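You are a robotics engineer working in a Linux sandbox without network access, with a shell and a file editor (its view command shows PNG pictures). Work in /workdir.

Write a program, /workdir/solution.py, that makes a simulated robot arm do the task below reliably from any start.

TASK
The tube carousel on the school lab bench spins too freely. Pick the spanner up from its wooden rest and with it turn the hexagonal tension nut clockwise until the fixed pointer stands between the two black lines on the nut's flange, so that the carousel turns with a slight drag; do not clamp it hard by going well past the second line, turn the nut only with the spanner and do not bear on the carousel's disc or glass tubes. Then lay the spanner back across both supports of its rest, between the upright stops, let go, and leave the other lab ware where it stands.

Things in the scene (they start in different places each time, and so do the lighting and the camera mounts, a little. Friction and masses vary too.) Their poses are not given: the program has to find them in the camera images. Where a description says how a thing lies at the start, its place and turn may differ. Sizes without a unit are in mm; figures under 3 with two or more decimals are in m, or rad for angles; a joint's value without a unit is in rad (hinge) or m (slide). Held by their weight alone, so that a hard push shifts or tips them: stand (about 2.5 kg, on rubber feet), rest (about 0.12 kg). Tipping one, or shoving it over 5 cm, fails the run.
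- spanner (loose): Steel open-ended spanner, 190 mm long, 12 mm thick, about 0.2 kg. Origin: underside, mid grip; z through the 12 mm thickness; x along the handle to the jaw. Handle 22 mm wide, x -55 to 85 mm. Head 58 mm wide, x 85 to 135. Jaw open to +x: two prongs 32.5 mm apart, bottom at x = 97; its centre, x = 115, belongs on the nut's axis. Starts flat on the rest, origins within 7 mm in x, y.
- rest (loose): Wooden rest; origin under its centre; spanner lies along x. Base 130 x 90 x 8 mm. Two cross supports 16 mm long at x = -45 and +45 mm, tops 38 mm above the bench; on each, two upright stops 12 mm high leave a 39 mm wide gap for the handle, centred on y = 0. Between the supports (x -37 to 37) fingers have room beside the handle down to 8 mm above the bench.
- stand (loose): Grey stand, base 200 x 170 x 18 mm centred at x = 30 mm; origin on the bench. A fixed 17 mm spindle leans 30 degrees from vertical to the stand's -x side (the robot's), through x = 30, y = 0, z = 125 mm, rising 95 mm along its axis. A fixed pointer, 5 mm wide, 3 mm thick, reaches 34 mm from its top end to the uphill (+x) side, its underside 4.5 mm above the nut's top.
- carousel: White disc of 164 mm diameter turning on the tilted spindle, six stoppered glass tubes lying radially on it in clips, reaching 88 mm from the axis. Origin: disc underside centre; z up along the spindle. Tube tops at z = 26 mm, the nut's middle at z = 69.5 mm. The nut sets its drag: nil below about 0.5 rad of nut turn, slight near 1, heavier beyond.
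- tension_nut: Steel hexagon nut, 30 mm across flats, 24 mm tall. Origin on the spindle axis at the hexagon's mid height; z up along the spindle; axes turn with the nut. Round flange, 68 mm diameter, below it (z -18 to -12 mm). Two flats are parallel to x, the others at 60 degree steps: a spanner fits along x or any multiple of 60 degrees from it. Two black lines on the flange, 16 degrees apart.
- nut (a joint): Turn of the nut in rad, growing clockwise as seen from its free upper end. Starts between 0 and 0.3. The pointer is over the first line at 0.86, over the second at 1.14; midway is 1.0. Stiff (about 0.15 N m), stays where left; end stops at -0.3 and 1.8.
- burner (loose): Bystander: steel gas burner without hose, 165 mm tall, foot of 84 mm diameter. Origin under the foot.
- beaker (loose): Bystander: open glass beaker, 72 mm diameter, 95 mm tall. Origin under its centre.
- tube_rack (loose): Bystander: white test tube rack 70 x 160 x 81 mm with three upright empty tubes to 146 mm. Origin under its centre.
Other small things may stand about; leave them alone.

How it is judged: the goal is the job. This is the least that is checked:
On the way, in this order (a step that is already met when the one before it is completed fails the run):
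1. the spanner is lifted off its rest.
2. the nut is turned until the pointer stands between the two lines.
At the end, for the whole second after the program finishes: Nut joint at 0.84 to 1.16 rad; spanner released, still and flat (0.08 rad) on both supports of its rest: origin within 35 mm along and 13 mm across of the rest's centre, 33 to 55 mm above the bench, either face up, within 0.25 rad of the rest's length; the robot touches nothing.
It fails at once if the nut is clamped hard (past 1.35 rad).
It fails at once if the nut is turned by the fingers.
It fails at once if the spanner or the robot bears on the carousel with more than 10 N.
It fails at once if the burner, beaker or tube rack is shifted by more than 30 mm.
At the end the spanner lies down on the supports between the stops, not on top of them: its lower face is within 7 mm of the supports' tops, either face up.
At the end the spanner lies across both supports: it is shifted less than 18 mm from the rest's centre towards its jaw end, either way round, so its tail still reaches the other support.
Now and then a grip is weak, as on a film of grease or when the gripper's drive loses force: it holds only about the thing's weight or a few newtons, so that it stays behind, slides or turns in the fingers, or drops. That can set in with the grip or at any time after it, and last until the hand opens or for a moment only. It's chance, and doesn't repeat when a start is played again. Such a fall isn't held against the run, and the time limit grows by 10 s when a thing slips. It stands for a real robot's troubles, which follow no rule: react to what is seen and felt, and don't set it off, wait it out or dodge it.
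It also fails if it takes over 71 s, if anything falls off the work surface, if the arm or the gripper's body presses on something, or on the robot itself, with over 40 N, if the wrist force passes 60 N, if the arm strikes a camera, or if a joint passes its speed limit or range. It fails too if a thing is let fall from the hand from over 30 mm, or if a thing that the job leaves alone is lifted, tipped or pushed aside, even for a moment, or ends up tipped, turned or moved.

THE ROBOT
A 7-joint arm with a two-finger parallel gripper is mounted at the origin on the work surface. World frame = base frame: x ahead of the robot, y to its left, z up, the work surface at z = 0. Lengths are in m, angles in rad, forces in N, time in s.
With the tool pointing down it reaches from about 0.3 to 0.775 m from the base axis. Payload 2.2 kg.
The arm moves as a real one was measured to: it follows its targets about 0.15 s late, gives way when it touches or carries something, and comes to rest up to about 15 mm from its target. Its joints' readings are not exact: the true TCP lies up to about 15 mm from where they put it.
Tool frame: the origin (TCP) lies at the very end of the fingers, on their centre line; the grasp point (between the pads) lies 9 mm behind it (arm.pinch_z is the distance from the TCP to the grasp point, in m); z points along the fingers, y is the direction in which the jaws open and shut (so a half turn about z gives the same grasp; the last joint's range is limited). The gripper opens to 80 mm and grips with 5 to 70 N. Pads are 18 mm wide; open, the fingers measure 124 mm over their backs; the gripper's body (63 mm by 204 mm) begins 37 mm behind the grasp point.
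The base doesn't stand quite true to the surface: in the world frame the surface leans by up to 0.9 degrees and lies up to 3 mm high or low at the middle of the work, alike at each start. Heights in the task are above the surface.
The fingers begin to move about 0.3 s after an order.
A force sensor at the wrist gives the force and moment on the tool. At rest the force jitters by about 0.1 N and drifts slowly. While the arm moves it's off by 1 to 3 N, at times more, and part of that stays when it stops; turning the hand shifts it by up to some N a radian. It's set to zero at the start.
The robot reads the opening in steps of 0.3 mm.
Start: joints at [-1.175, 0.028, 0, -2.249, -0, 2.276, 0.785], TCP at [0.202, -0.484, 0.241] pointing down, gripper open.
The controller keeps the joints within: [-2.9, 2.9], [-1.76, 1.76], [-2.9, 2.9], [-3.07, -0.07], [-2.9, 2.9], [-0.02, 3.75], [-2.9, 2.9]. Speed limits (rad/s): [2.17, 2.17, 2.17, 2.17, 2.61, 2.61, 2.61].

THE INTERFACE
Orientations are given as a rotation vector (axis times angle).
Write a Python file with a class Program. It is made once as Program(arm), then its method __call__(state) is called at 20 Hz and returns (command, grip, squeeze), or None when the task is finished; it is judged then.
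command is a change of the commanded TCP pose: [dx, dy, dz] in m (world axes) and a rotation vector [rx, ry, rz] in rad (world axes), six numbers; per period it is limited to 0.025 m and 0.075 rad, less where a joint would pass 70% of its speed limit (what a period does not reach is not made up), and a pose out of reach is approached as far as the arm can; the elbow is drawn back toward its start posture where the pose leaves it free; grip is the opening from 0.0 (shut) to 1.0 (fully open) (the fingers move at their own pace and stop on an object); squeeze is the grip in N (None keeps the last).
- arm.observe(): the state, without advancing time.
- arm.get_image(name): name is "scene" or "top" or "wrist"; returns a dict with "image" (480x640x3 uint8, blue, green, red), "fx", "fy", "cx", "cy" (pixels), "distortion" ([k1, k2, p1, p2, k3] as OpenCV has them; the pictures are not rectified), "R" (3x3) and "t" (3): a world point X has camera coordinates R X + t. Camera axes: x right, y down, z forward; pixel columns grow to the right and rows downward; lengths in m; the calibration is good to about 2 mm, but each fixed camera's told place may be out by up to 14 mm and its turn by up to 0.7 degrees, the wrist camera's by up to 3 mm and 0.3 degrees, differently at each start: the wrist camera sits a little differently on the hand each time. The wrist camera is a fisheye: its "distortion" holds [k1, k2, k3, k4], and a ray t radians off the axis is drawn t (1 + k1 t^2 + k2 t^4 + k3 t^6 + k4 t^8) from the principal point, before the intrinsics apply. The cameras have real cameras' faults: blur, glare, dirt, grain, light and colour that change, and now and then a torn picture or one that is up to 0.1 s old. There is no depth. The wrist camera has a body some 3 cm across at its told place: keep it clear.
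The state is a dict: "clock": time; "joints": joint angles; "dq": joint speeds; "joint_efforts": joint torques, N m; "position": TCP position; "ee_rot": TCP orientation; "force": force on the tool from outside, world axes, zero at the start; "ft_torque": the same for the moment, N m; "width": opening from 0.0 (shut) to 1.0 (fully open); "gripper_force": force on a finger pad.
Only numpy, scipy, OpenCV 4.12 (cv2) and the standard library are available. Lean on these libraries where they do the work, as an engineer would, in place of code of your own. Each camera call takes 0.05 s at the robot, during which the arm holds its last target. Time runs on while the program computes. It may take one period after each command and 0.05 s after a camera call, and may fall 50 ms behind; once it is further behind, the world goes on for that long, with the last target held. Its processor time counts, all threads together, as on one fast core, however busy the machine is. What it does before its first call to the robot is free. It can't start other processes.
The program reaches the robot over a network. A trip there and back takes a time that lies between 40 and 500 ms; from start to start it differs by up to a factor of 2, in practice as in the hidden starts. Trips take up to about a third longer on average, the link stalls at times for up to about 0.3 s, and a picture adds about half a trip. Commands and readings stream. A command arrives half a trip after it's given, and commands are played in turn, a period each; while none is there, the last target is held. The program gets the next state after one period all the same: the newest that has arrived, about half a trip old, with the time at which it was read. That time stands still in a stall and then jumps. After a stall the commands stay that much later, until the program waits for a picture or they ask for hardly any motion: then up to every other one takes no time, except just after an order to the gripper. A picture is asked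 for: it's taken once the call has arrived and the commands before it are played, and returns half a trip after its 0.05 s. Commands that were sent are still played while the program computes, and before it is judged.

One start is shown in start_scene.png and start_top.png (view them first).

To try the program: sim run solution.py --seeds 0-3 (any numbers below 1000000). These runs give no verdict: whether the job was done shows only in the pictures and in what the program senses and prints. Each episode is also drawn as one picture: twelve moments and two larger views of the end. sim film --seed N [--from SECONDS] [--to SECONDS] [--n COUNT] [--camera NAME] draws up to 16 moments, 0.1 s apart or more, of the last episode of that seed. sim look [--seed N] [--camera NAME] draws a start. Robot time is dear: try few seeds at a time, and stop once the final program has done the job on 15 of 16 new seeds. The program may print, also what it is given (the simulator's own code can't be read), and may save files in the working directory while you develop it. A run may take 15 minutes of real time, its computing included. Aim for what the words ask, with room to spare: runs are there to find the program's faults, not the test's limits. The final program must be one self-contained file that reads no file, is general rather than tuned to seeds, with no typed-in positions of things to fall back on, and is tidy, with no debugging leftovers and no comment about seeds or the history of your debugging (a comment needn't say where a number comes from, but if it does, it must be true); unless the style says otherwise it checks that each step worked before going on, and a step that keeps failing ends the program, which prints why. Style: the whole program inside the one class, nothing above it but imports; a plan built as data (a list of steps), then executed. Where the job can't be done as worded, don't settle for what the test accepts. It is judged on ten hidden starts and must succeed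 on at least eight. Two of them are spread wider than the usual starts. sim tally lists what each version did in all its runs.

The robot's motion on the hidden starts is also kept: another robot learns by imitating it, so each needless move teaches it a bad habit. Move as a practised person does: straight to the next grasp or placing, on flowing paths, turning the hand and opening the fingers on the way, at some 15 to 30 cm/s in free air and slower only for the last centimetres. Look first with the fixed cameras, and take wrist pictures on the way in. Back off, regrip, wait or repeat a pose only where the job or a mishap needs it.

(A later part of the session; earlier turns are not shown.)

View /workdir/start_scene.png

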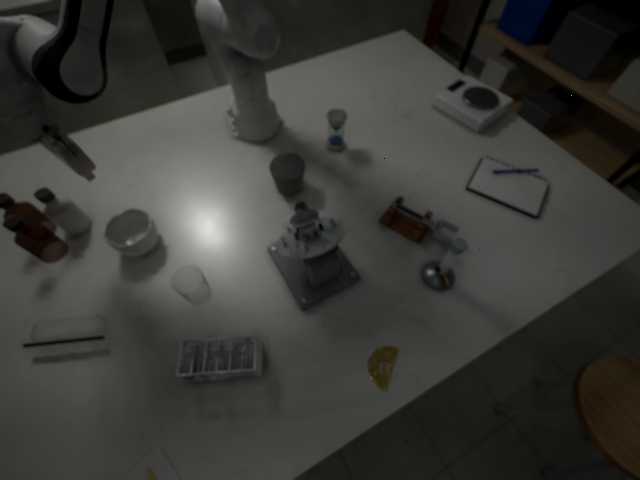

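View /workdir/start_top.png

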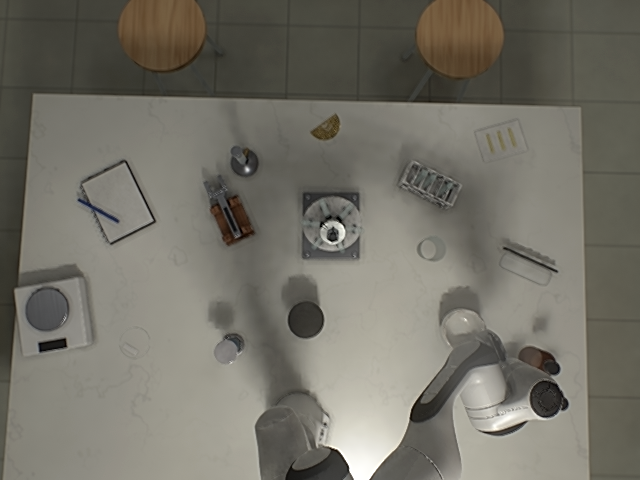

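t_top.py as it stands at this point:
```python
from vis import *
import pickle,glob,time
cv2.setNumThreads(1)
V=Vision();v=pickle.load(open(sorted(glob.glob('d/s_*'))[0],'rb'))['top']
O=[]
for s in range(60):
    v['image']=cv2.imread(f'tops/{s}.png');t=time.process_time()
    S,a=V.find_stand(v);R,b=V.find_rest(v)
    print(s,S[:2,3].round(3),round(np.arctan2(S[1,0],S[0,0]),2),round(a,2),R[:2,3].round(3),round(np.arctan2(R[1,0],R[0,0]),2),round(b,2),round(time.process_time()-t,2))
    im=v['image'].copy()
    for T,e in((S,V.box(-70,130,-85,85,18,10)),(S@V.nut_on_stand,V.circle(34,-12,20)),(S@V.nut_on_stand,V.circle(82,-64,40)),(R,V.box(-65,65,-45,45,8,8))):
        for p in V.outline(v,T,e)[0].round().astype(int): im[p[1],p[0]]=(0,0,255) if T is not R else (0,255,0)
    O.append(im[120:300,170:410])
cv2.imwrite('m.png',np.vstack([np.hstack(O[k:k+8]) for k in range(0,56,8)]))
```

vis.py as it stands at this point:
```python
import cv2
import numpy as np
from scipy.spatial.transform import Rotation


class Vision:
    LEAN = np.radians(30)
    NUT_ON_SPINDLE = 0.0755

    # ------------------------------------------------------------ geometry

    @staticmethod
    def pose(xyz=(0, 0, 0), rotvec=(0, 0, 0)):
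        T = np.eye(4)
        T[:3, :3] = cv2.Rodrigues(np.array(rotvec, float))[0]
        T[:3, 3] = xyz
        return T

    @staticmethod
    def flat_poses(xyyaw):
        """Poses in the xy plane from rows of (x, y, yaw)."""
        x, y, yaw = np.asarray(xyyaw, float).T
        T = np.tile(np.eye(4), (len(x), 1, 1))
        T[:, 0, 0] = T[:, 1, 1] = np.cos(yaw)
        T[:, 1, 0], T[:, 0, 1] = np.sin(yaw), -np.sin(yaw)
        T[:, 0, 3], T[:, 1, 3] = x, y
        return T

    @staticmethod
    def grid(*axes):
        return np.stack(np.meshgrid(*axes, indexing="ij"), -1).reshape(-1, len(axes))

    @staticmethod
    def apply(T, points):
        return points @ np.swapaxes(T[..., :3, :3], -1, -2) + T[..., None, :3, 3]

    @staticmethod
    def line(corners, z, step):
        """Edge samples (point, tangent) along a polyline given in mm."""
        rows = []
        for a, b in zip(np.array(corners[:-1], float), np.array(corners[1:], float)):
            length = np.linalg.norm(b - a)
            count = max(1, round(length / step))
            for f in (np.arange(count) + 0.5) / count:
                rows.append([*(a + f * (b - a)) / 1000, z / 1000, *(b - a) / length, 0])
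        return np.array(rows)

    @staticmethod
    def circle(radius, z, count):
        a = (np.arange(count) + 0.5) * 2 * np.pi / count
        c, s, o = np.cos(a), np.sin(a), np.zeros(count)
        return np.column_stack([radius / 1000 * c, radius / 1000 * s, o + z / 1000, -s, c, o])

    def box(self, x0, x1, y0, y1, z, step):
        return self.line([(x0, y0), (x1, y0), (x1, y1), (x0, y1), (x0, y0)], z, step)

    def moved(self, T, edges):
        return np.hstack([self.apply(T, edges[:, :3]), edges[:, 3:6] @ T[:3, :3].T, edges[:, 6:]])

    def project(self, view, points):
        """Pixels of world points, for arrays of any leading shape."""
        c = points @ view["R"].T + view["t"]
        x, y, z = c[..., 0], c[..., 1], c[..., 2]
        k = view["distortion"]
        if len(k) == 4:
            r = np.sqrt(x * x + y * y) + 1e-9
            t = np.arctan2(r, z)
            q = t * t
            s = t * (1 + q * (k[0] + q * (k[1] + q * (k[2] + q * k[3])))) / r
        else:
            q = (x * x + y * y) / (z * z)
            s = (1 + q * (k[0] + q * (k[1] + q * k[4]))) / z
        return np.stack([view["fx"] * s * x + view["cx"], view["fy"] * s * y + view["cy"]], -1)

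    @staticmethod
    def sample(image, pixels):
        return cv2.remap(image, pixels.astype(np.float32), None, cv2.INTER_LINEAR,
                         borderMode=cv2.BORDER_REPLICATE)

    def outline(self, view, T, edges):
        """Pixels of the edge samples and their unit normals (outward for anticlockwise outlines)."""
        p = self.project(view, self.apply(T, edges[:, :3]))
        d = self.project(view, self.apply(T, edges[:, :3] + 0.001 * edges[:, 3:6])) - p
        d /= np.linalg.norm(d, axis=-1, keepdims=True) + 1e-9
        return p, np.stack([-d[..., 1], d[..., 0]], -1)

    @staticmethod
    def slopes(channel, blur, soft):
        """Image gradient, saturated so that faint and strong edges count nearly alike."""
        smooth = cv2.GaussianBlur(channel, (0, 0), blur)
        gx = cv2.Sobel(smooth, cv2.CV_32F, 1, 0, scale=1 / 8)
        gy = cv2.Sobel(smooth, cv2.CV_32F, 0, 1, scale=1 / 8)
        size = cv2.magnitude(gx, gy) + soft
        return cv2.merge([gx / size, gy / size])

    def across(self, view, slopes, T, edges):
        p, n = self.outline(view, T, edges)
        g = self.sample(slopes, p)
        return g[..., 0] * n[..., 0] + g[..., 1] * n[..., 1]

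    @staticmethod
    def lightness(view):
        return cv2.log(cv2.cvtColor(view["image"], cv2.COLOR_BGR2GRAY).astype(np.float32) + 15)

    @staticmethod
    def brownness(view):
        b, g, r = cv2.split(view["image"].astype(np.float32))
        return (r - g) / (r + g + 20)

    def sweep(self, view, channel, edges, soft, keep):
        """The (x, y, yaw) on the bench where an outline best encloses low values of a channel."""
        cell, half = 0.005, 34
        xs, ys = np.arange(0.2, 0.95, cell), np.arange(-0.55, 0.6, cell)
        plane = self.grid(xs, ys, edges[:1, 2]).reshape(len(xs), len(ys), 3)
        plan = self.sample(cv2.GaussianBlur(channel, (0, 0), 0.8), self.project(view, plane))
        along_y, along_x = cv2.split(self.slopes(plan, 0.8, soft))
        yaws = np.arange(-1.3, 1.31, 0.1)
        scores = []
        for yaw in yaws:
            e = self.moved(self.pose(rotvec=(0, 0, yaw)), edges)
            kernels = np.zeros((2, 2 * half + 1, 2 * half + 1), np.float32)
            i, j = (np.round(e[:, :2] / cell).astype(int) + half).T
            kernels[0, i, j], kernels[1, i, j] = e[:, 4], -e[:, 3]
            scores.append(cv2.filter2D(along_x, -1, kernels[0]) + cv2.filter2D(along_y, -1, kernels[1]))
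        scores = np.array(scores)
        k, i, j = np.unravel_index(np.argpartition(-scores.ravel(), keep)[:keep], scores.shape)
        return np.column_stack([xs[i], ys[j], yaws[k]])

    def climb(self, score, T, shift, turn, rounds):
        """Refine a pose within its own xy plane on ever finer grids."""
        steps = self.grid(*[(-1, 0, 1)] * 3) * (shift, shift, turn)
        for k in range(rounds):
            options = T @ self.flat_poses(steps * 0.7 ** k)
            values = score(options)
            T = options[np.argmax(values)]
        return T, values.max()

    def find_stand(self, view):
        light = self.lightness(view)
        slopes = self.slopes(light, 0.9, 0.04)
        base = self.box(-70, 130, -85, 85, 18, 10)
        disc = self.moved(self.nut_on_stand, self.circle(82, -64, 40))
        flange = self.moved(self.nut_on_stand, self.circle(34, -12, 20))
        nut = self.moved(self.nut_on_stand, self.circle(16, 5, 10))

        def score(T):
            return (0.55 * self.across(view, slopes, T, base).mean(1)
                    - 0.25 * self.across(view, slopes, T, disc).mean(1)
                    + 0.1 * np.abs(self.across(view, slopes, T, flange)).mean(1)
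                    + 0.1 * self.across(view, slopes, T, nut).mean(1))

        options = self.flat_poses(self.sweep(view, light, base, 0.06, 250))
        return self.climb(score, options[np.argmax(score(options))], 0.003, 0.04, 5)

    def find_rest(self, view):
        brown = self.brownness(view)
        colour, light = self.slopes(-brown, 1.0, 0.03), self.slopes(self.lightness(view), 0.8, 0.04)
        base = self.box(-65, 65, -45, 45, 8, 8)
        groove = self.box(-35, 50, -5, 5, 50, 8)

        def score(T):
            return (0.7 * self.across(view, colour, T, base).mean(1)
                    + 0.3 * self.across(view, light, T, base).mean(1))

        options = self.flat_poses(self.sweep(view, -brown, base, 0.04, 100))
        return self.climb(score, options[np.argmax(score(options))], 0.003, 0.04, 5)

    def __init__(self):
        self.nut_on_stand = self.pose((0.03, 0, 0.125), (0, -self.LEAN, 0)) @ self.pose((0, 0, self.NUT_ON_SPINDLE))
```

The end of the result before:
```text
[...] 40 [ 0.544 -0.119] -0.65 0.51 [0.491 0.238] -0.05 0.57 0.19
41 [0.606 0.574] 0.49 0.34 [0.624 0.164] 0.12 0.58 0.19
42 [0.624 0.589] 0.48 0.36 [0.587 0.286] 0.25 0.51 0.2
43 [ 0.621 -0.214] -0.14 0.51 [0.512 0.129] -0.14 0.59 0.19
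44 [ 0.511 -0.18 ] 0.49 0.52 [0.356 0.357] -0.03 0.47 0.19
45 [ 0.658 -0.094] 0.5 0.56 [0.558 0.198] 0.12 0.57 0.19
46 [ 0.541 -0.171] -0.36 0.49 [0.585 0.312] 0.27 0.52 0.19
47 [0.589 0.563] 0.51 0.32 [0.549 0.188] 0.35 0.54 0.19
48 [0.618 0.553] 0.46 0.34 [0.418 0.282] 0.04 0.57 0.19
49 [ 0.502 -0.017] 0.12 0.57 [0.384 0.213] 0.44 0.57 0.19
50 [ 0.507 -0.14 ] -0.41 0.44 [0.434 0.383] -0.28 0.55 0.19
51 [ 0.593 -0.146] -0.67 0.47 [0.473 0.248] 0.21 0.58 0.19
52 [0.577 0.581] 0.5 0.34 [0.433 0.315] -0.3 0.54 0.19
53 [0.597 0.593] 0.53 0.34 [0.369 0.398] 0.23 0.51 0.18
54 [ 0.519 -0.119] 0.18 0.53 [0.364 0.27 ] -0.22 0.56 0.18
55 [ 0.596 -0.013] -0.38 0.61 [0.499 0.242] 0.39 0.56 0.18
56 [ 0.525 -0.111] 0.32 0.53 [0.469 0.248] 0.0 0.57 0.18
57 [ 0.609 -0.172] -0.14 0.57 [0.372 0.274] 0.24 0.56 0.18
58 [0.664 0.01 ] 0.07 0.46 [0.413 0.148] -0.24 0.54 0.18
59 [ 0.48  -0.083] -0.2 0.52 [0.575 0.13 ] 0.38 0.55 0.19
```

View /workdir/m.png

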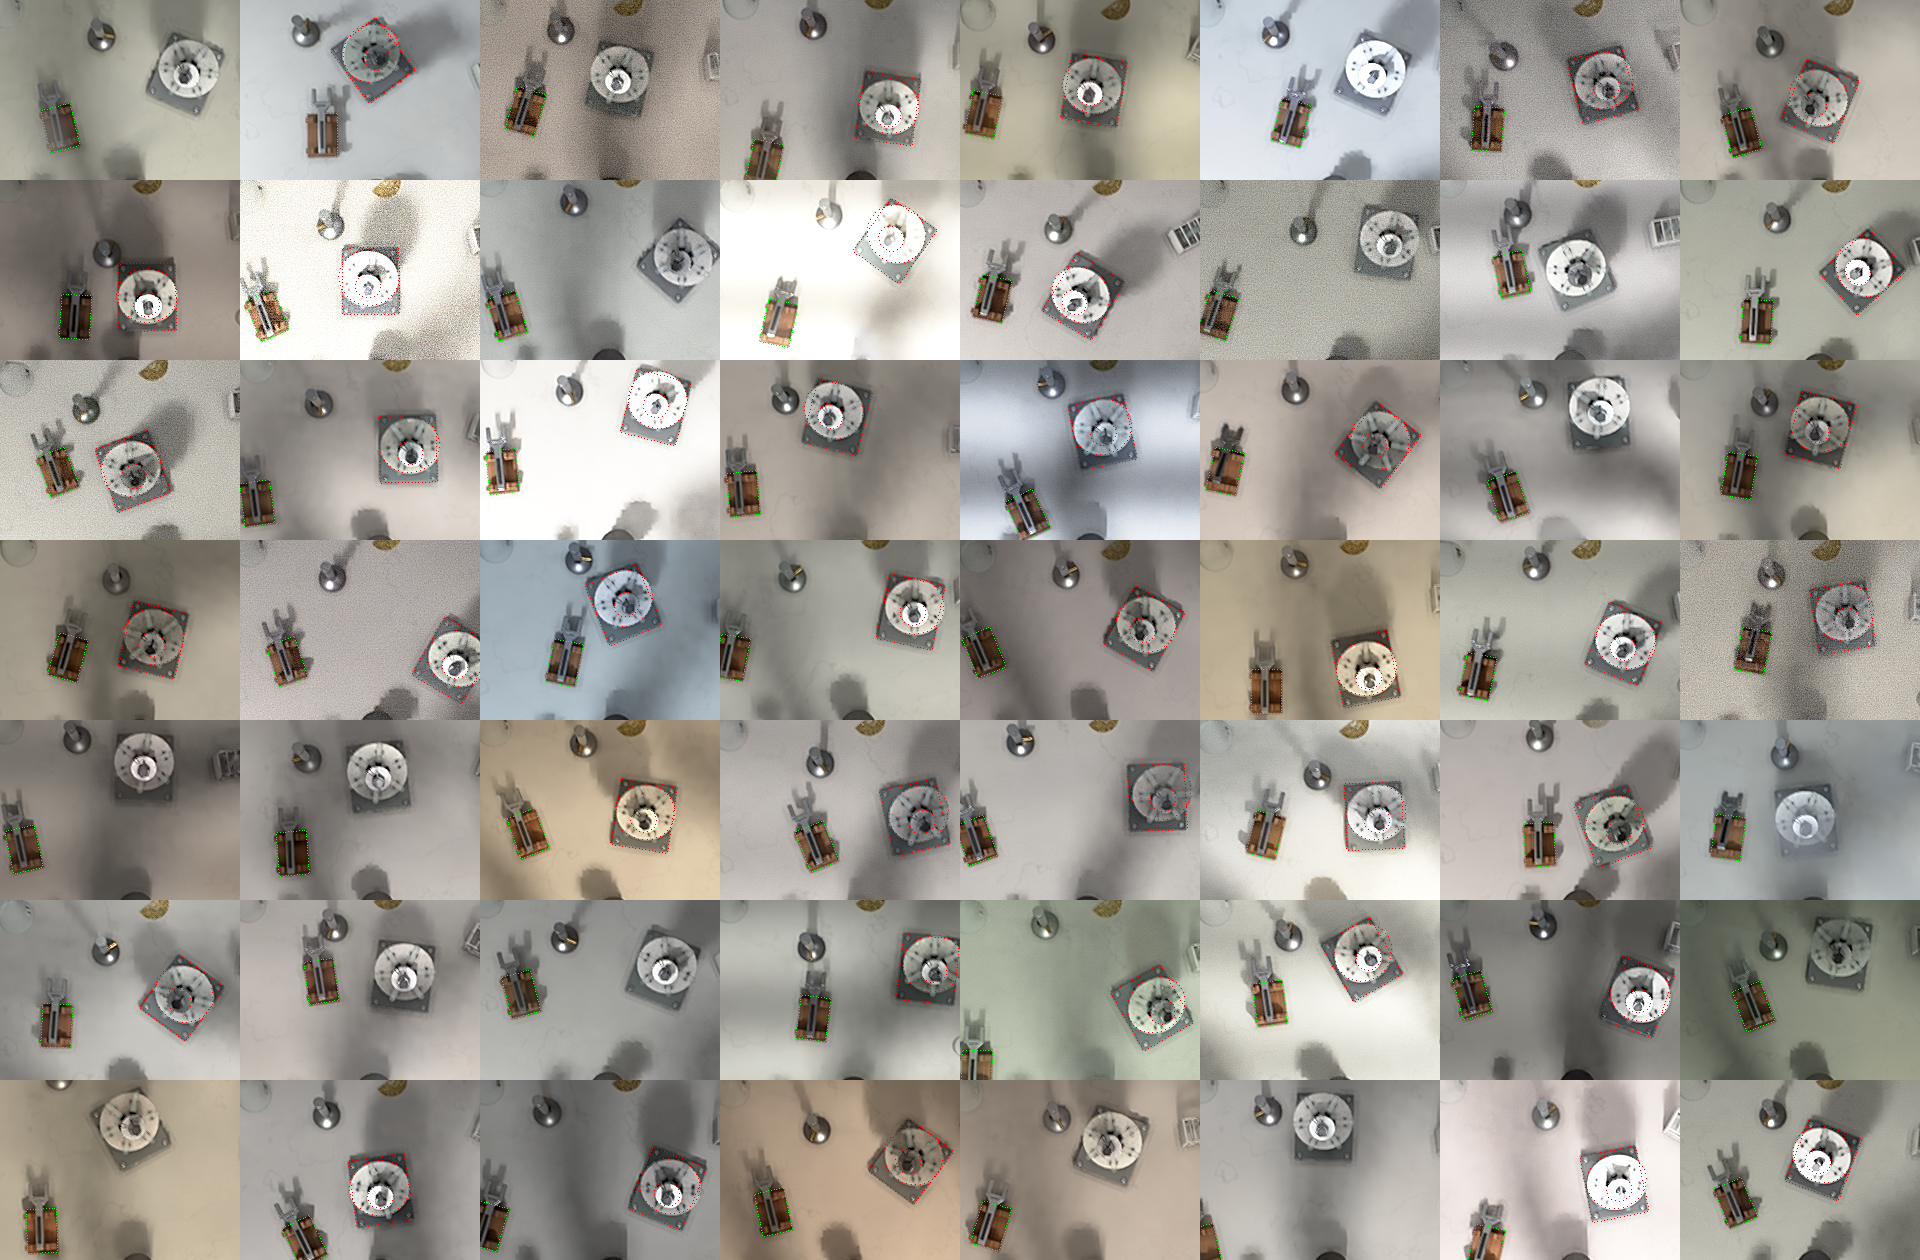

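```bash
cd /workdir; python3 - <<'E'
s=open('vis.py').read()
s=s.replace("""            scores.append(cv2.filter2D(along_x, -1, kernels[0]) + cv2.filter2D(along_y, -1, kernels[1]))
        scores = np.array(scores)
        k, i, j = np.unravel_index(np.argpartition(-scores.ravel(), keep)[:keep], scores.shape)
        return np.column_stack([xs[i], ys[j], yaws[k]])
""","""            score = cv2.filter2D(along_x, -1, kernels[0]) + cv2.filter2D(along_y, -1, kernels[1])
            i, j = np.nonzero((score == cv2.dilate(score, np.ones((5, 5)))) & in_reach)
            peaks.append(np.column_stack([xs[i], ys[j], np.full(len(i), yaw), score[i, j]]))
        peaks = np.vstack(peaks)
        return peaks[np.argsort(-peaks[:, 3])[:keep], :3]
""").replace("""        yaws = np.arange(-1.3, 1.31, 0.1)
        scores = []
        for yaw in yaws:""","""        in_reach = np.hypot(plane[..., 0], plane[..., 1]) < 0.85
        peaks = []
        for yaw in np.arange(-1.4, 1.41, 0.1):""")
s=s.replace("""        options = self.flat_poses(self.sweep(view, light, base, 0.06, 250))
        return self.climb(score, options[np.argmax(score(options))], 0.003, 0.04, 5)""","""        options = self.flat_poses(self.sweep(view, light, base, 0.06, 150))
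        best = options[np.argsort(-score(options))[:4]]
        return max((self.climb(score, T, 0.003, 0.04, 5) for T in best), key=lambda found: found[1])""")
open('vis.py','w').write(s)
E
OMP_NUM_THREADS=1 python3 t_top.py | awk '{printf "%s | ", $0; if(NR%2==0)print ""}'
cp vis.py p1.py; cat >> p1.py <<'E'
import pickle,time
class Program(Vision):
    def __init__(s,arm):
        super().__init__(); s.arm=arm; s.st=arm.observe(); s.cmd=s.pose(s.st['position'],s.st['ee_rot']); s.log=[]; s.pics=[]; s.g=s.run()
    def pic(s,n,tag):
        v=s.arm.get_image(n); s.pics.append((tag,v,s.arm.observe())); return v
    def go(s,T,dur,wait=0):
        A=s.cmd.copy(); rv=Rotation.from_matrix(T[:3,:3]@A[:3,:3].T).as_rotvec(); n=int(dur*20); l=0
        for i in range(1,n+1):
            u=i/n; f=u*u*(3-2*u); d=np.r_[(T[:3,3]-A[:3,3])*(f-l),rv*(f-l)]; l=f
            s.cmd=s.cmd.copy(); s.cmd[:3,3]+=d[:3]; s.cmd[:3,:3]=s.pose(rotvec=d[3:])[:3,:3]@s.cmd[:3,:3]
            yield d
        for i in range(wait): yield np.zeros(6)
    def run(s):
        v=s.pic('top','top'); s.pic('scene','scene'); S,_=s.find_stand(v); R,_=s.find_rest(v)
        F=s.pose(rotvec=(np.pi,0,0)); s.grip=1
        yield from s.go(s.pose((0.42,-0.1,0.33))@F,2.0)
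        s.grip=0.7
        yield from s.go(R@s.pose((0,0,0.2))@F,2.0); s.pic('wrist','r0')
        yield from s.go(R@s.pose((0.01,0,0.13))@F,0.7,15); s.pic('wrist','r1')
        yield from s.go(R@s.pose((0.02,0,0.085))@F,0.7,15); s.pic('wrist','r2')
        s.grip=0.28
        yield from s.go(R@s.pose((-0.03,0,0.28))@F,1.0)
        N=S@s.nut_on_stand
        yield from s.go(N@s.pose(rotvec=(0,0,0.9))@s.pose((-0.16,0,0.07))@F,2.5,15); s.pic('wrist','n0')
        B=N@s.pose(rotvec=(0,0,0.9))
        yield from s.go(B@s.pose((-0.145,0,0.02))@F,1,15); s.pic('wrist','n1')
        yield from s.go(B@s.pose((-0.1,0,0.02))@F,2,15); s.pic('wrist','n2')
        for y,z in((0.01,0.02),(-0.01,0.02),(0,0.02),(0,0.035),(0,0.02)):
            yield from s.go(B@s.pose((-0.1,y,z))@F,1,10)
        for a in (0.6,0.3,0): yield from s.go(N@s.pose(rotvec=(0,0,a))@s.pose((-0.1,0,0.02))@F,0.7,8)
        s.pic('wrist','n3')
        f='/workdir/d/m_%d_%d.pkl'%(S[0,3]*1000,R[1,3]*1000); print(f)
        pickle.dump(dict(log=s.log,pics=s.pics,S=S,R=R),open(f,'wb'))
    def __call__(s,st):
        s.st=st; s.log.append((st,s.cmd.copy()))
        d=next(s.g,None)
        return None if d is None else (d,s.grip,None)
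E
sim run p1.py --seeds 0-3
```

```text
0 [0.587 0.582] 0.5 0.31 [0.485 0.227] 0.24 0.42 0.21 | 1 [ 0.659 -0.009] 0.61 0.55 [0.461 0.161] 0.0 0.52 0.21 | 
2 [ 0.599 -0.01 ] -0.24 0.46 [0.535 0.272] -0.28 0.56 0.21 | 3 [ 0.505 -0.089] -0.16 0.54 [0.38  0.275] -0.22 0.49 0.21 | 
4 [0.565 0.01 ] -0.19 0.66 [0.527 0.339] -0.2 0.54 0.21 | 5 [ 0.611 -0.104] -0.47 0.42 [0.498 0.135] -0.27 0.52 0.21 | 
6 [ 0.578 -0.087] 0.24 0.63 [0.482 0.265] -0.08 0.58 0.21 | 7 [ 0.533 -0.001] -0.42 0.55 [0.472 0.224] 0.26 0.57 0.2 | 
8 [ 0.481 -0.033] -0.01 0.47 [0.457 0.181] -0.07 0.56 0.21 | 9 [0.53  0.016] -0.01 0.53 [0.464 0.327] 0.39 0.49 0.21 | 
10 [ 0.593 -0.171] -0.74 0.36 [0.463 0.327] 0.29 0.57 0.21 | 11 [ 0.655 -0.102] -0.64 0.44 [0.44  0.232] -0.22 0.49 0.21 | 
12 [0.489 0.052] -0.55 0.58 [0.514 0.311] -0.24 0.56 0.21 | 13 [0.591 0.56 ] 0.5 0.35 [0.465 0.354] -0.3 0.53 0.2 | 
14 [0.624 0.576] 0.46 0.36 [0.585 0.193] 0.21 0.5 0.21 | 15 [ 0.566 -0.118] -0.86 0.66 [0.443 0.178] -0.08 0.55 0.21 | 
16 [ 0.502 -0.001] 0.34 0.57 [0.532 0.235] 0.36 0.57 0.21 | 17 [ 0.564 -0.096] 0.0 0.51 [0.442 0.356] 0.14 0.53 0.21 | 
18 [0.627 0.539] 0.45 0.33 [0.536 0.341] 0.1 0.53 0.21 | 19 [0.665 0.061] -0.26 0.58 [0.469 0.338] 0.09 0.57 0.21 | 
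20 [ 0.617 -0.027] 0.19 0.44 [0.403 0.206] 0.43 0.54 0.21 | 21 [ 0.583 -0.109] -0.68 0.46 [0.536 0.333] -0.22 0.55 0.21 | 
22 [0.586 0.554] 0.49 0.32 [0.458 0.204] 0.31 0.55 0.21 | 23 [ 0.625 -0.009] -0.27 0.57 [0.521 0.231] -0.16 0.58 0.21 | 
24 [ 0.532 -0.046] -0.26 0.59 [0.516 0.205] -0.27 0.59 0.21 | 25 [ 0.473 -0.213] -0.55 0.59 [0.505 0.268] 0.31 0.51 0.21 | 
26 [ 0.643 -0.034] 0.37 0.46 [0.498 0.155] -0.2 0.56 0.21 | 27 [ 0.616 -0.159] -0.24 0.49 [0.519 0.372] -0.19 0.56 0.21 | 
28 [ 0.569 -0.13 ] -0.51 0.45 [0.533 0.336] 0.38 0.54 0.21 | 29 [ 0.446 -0.091] 0.17 0.59 [0.415 0.209] -0.01 0.56 0.21 | 
30 [ 0.522 -0.13 ] -0.4 0.53 [0.461 0.295] -0.2 0.57 0.21 | 31 [ 0.599 -0.086] 0.14 0.5 [0.535 0.189] -0.2 0.56 0.21 | 
32 [0.596 0.574] 0.51 0.34 [0.483 0.336] 0.22 0.54 0.21 | 33 [0.625 0.558] 0.45 0.35 [0.469 0.25 ] 0.07 0.59 0.21 | 
34 [ 0.545 -0.079] -0.17 0.52 [0.528 0.264] 0.34 0.58 0.21 | 35 [ 0.538 -0.181] 0.19 0.52 [0.487 0.118] 0.38 0.53 0.21 | 
36 [ 0.597 -0.185] 0.01 0.52 [0.51 0.36] 0.34 0.56 0.21 | 37 [ 0.543 -0.114] 0.03 0.53 [0.523 0.211] -0.25 0.56 0.21 | 
38 [ 0.513 -0.119] 0.36 0.45 [0.492 0.11 ] 0.05 0.59 0.21 | 39 [0.531 0.024] 0.1 0.47 [0.517 0.264] -0.14 0.53 0.21 | 
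40 [ 0.544 -0.12 ] -0.69 0.49 [0.491 0.238] -0.05 0.57 0.21 | 41 [ 0.603 -0.08 ] -0.14 0.49 [0.624 0.164] 0.13 0.58 0.21 | 
42 [0.624 0.589] 0.47 0.36 [0.587 0.286] 0.25 0.51 0.21 | 43 [ 0.622 -0.215] -0.13 0.51 [0.512 0.129] -0.14 0.59 0.21 | 
44 [ 0.511 -0.18 ] 0.49 0.52 [0.356 0.357] -0.04 0.47 0.21 | 45 [ 0.658 -0.094] 0.5 0.57 [0.557 0.198] 0.12 0.57 0.21 | 
46 [ 0.541 -0.171] -0.36 0.49 [0.585 0.312] 0.27 0.52 0.21 | 47 [0.589 0.563] 0.51 0.32 [0.549 0.188] 0.35 0.54 0.21 | 
48 [ 0.688 -0.001] 0.56 0.45 [0.418 0.282] 0.04 0.57 0.21 | 49 [ 0.502 -0.017] 0.12 0.57 [0.384 0.213] 0.44 0.57 0.21 | 
50 [ 0.507 -0.141] -0.41 0.44 [0.434 0.383] -0.28 0.55 0.21 | 51 [ 0.592 -0.146] -0.68 0.47 [0.473 0.249] 0.22 0.58 0.21 | 
52 [0.577 0.581] 0.5 0.34 [0.433 0.315] -0.3 0.54 0.21 | 53 [0.692 0.031] -0.06 0.46 [0.369 0.398] 0.23 0.51 0.21 | 
54 [ 0.519 -0.119] 0.17 0.52 [0.364 0.27 ] -0.22 0.56 0.21 | 55 [ 0.595 -0.013] -0.39 0.61 [0.499 0.242] 0.39 0.56 0.21 | 
56 [ 0.525 -0.11 ] 0.31 0.53 [0.469 0.248] -0.0 0.57 0.21 | 57 [ 0.609 -0.172] -0.13 0.57 [0.372 0.274] 0.24 0.56 0.21 | 
58 [0.664 0.01 ] 0.07 0.46 [0.413 0.148] -0.24 0.54 0.21 | 59 [ 0.48  -0.083] -0.2 0.52 [0.575 0.13 ] 0.38 0.55 0.21 | 
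seed 0: ran (29.78 s, 0.25 s of it while the program computed)
  peaks (forces smoothed over 0.04 s; joint_speed as a share of its limit): {'wrist_N': 1.54, 'joint_speed': 0.39}
  printed:
    /workdir/d/m_596_198.pkl
seed 1: ran (29.49 s, 0.26 s of it while the program computed)
  peaks (forces smoothed over 0.04 s; joint_speed as a share of its limit): {'wrist_N': 1.57, 'joint_speed': 0.7}
  printed:
    /workdir/d/m_659_161.pkl
seed 2: ran (30.01 s, 0.25 s of it while the program computed)
  peaks (forces smoothed over 0.04 s; joint_speed as a share of its limit): {'wrist_N': 1.62, 'joint_speed': 0.71}
  printed:
    /workdir/d/m_618_245.pkl
seed 3: ran (29.74 s, 0.27 s of it while the program computed)
  peaks (forces smoothed over 0.04 s; joint_speed as a share of its limit): {'wrist_N': 1.47, 'joint_speed': 0.44}
  printed:
    /workdir/d/m_497_261.pkl
seed 0 drawn, picture: /workdir/pics/film_6_0.png
seed 1 drawn, picture: /workdir/pics/film_6_1.png
seed 2 drawn, picture: /workdir/pics/film_6_2.png
seed 3 drawn, picture: /workdir/pics/film_6_3.png
4 run
```

```bash
cd /workdir; python3 -c "
import pickle,glob,numpy as np,cv2
O=[];P=[]
for f in sorted(glob.glob('d/m_*')):
    D=pickle.load(open(f,'rb'));print(f,D['S'][:2,3]);p={t:v['image'] for t,v,s in D['pics']}
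    O.append(np.hstack([p[k] for k in('r0','r1','r2')]));P.append(np.hstack([p[k] for k in('n0','n1','n2')]))
cv2.imwrite('m.png',np.vstack(O));cv2.imwrite('m2.png',np.vstack(P))"
```

View /workdir/m.png

View /workdir/m2.png

```text
d/m_497_261.pkl [ 0.49746969 -0.09957204]
d/m_596_198.pkl [0.59650573 0.54719982]
d/m_618_245.pkl [ 0.61872637 -0.03155045]
d/m_659_161.pkl [ 0.65921792 -0.00916993]
```

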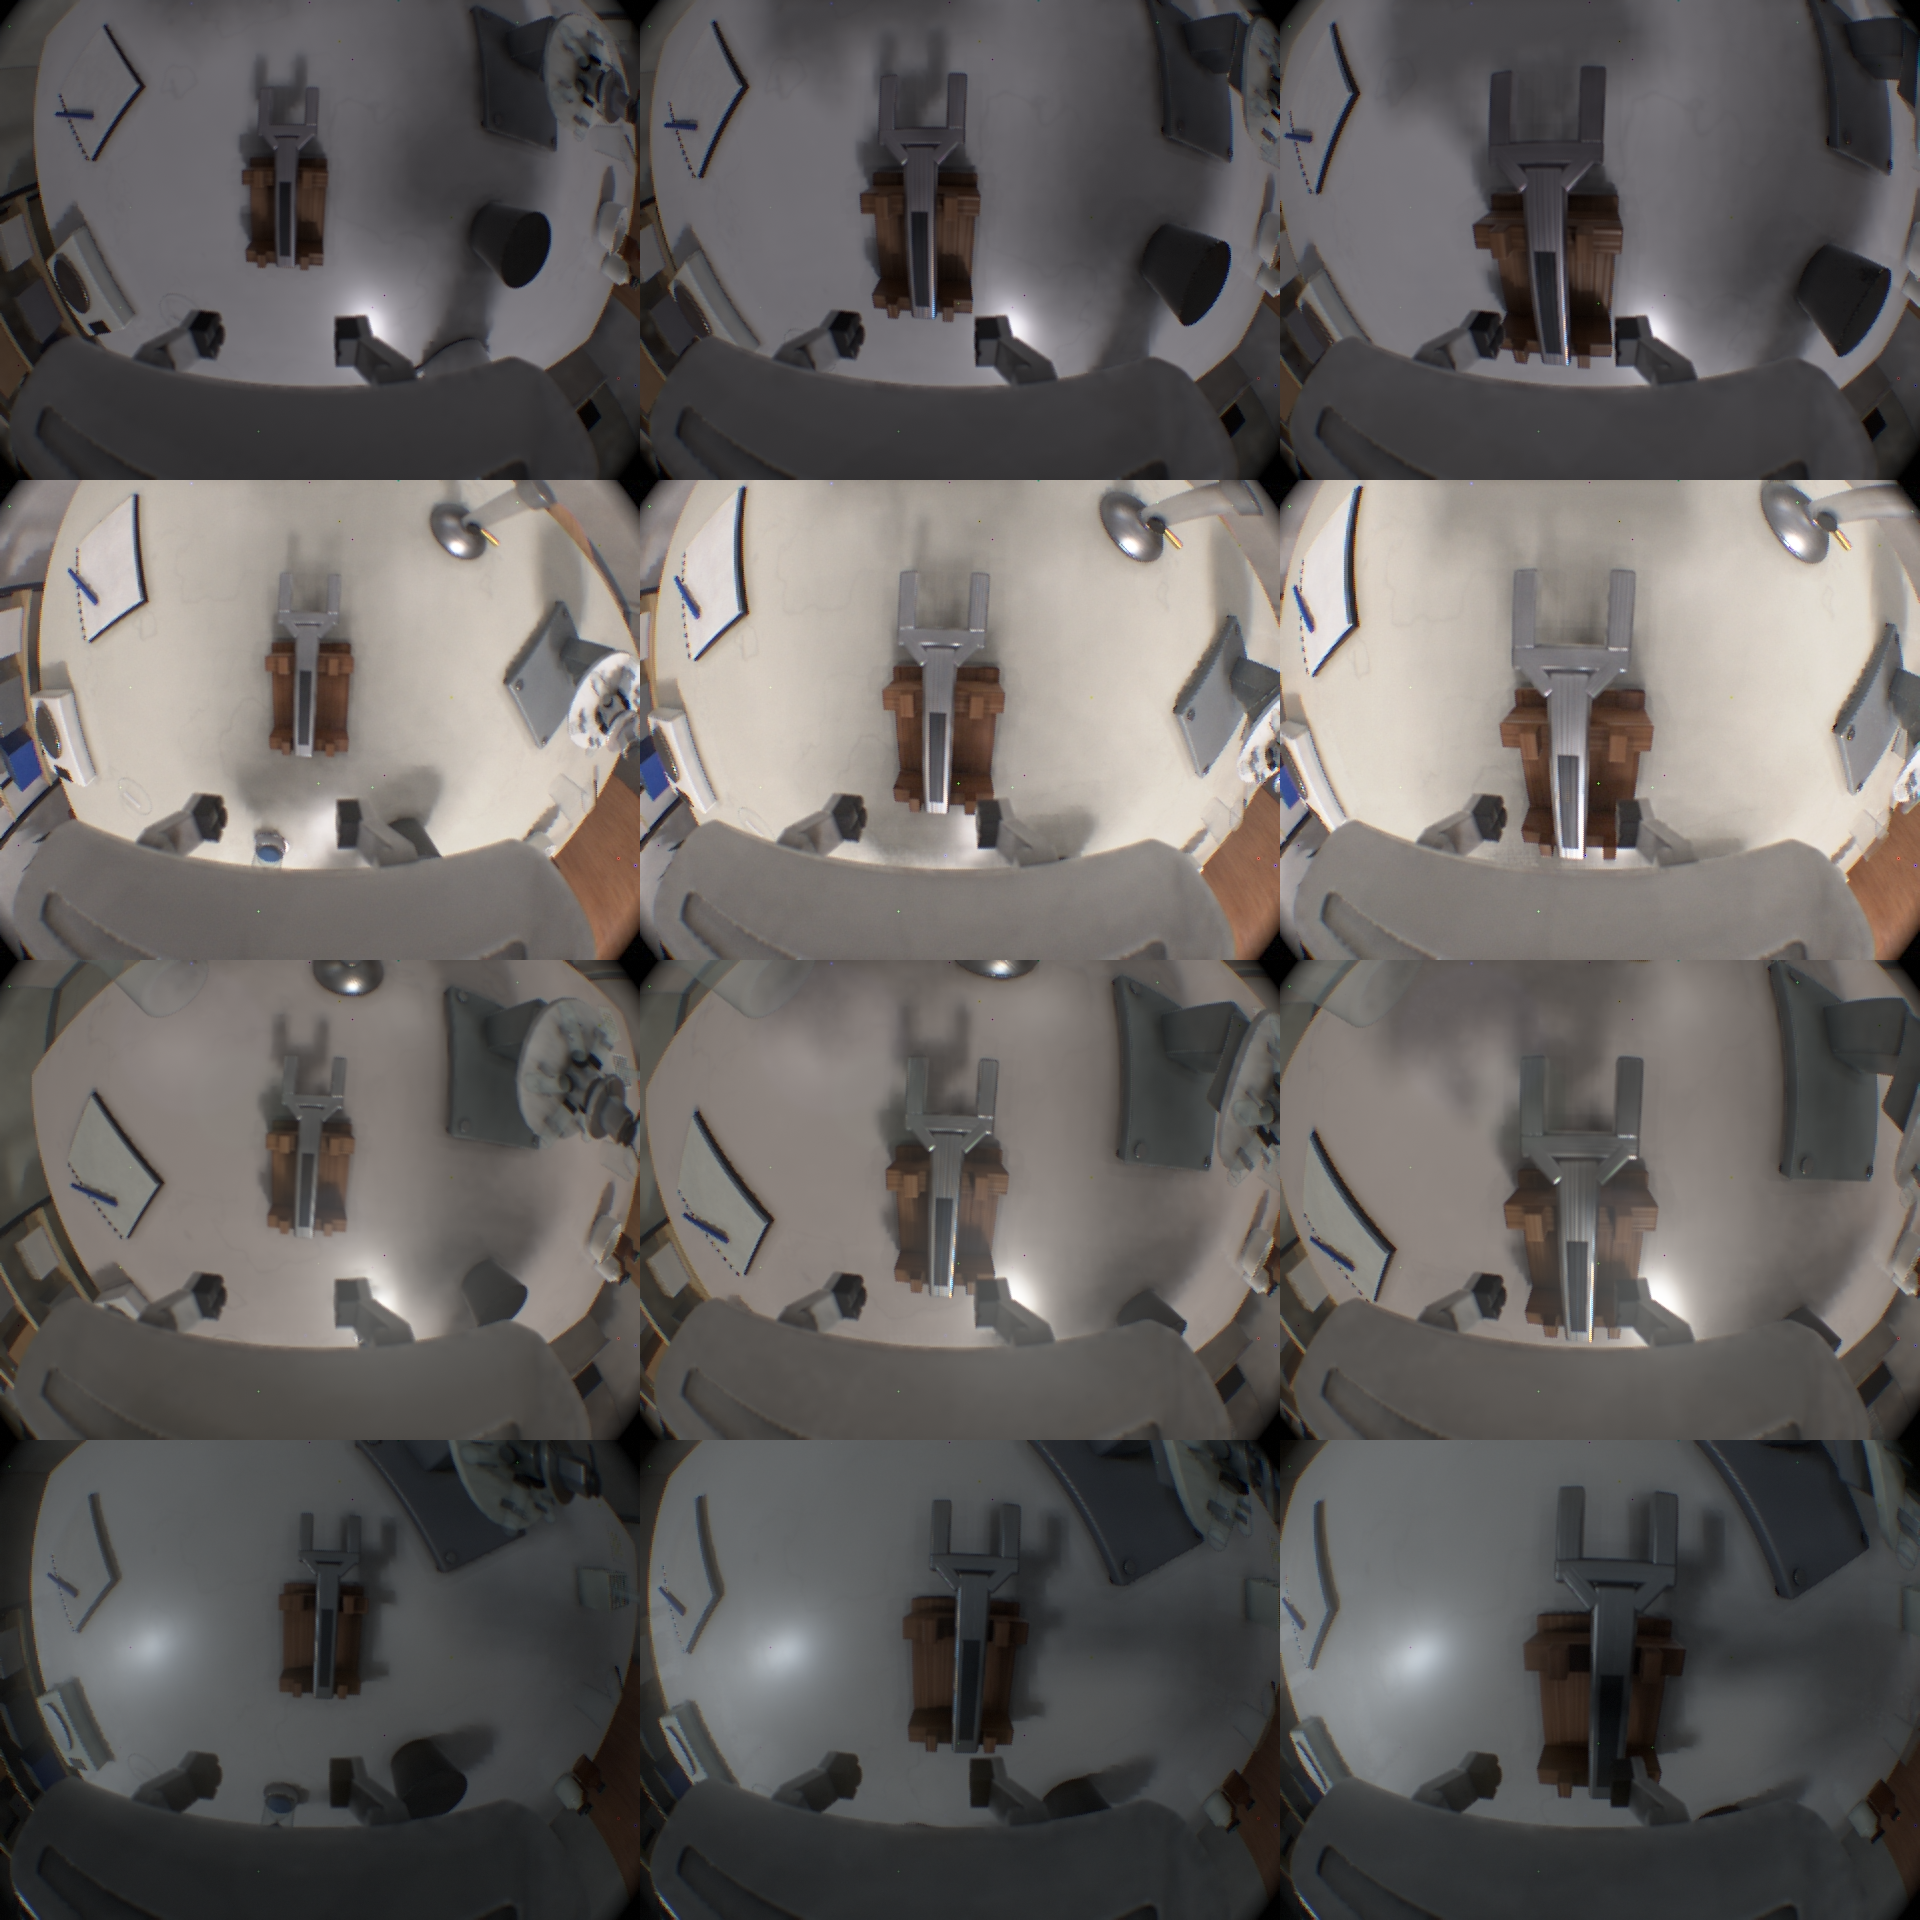

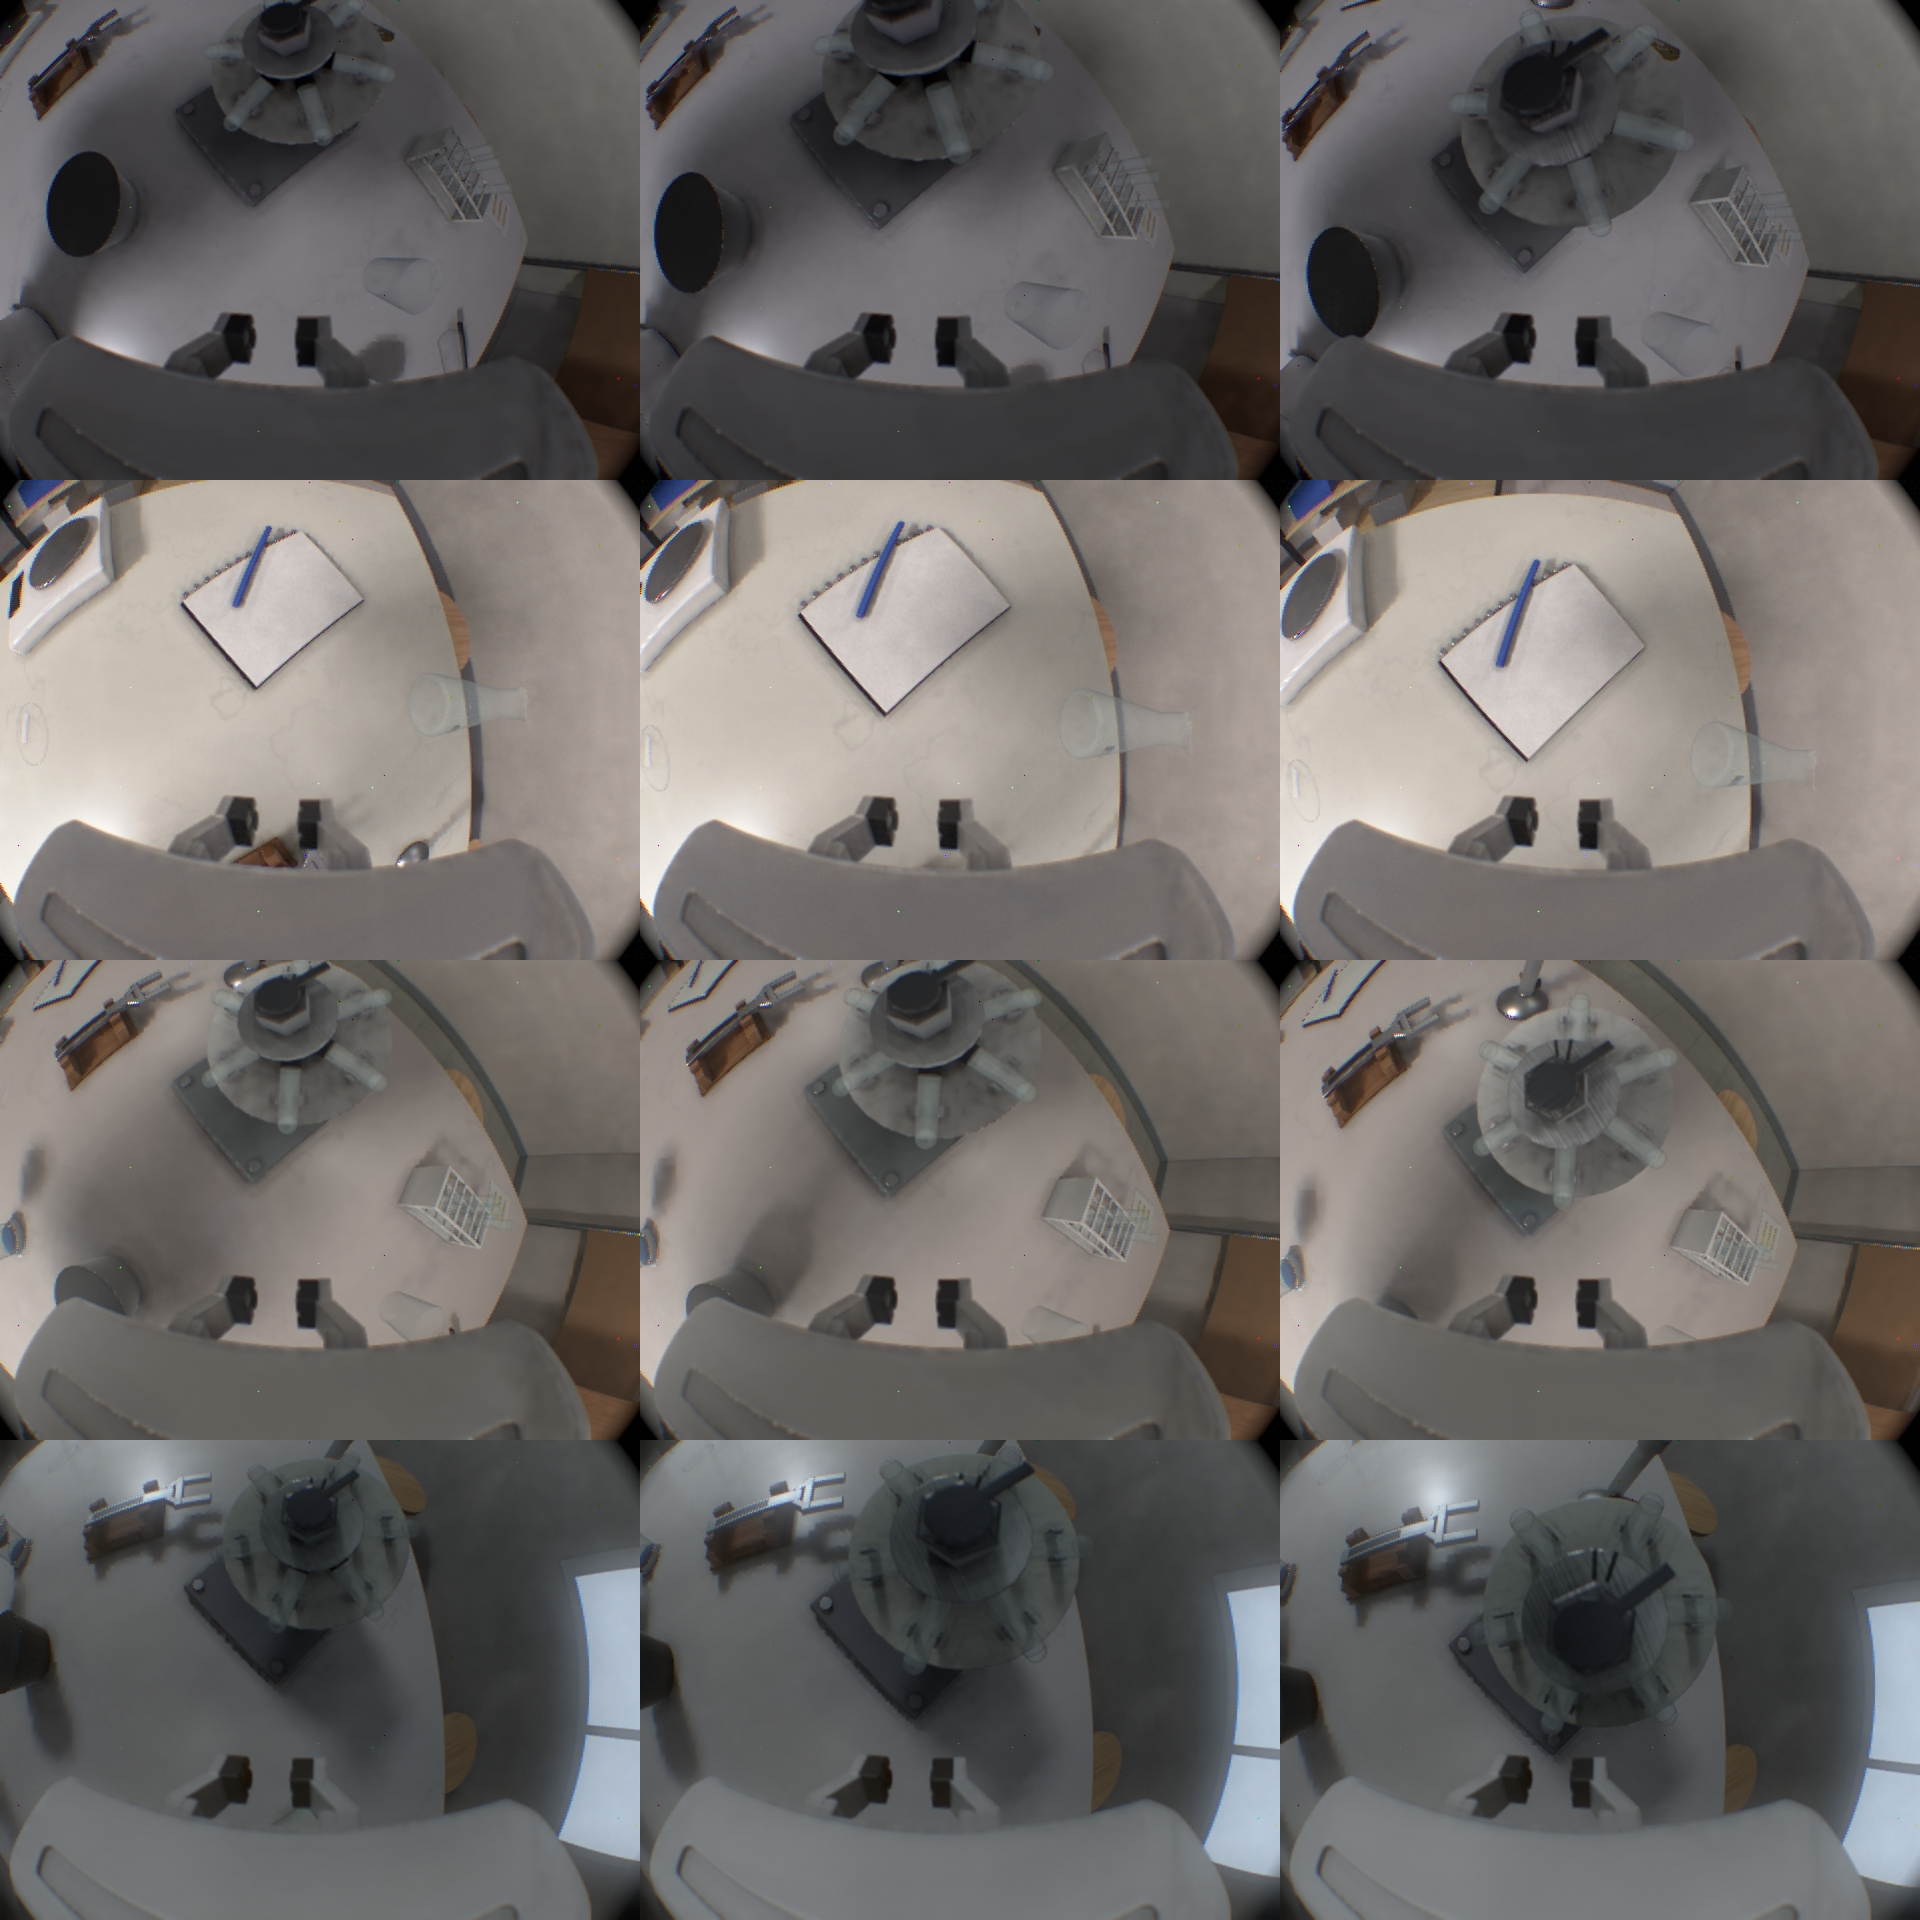

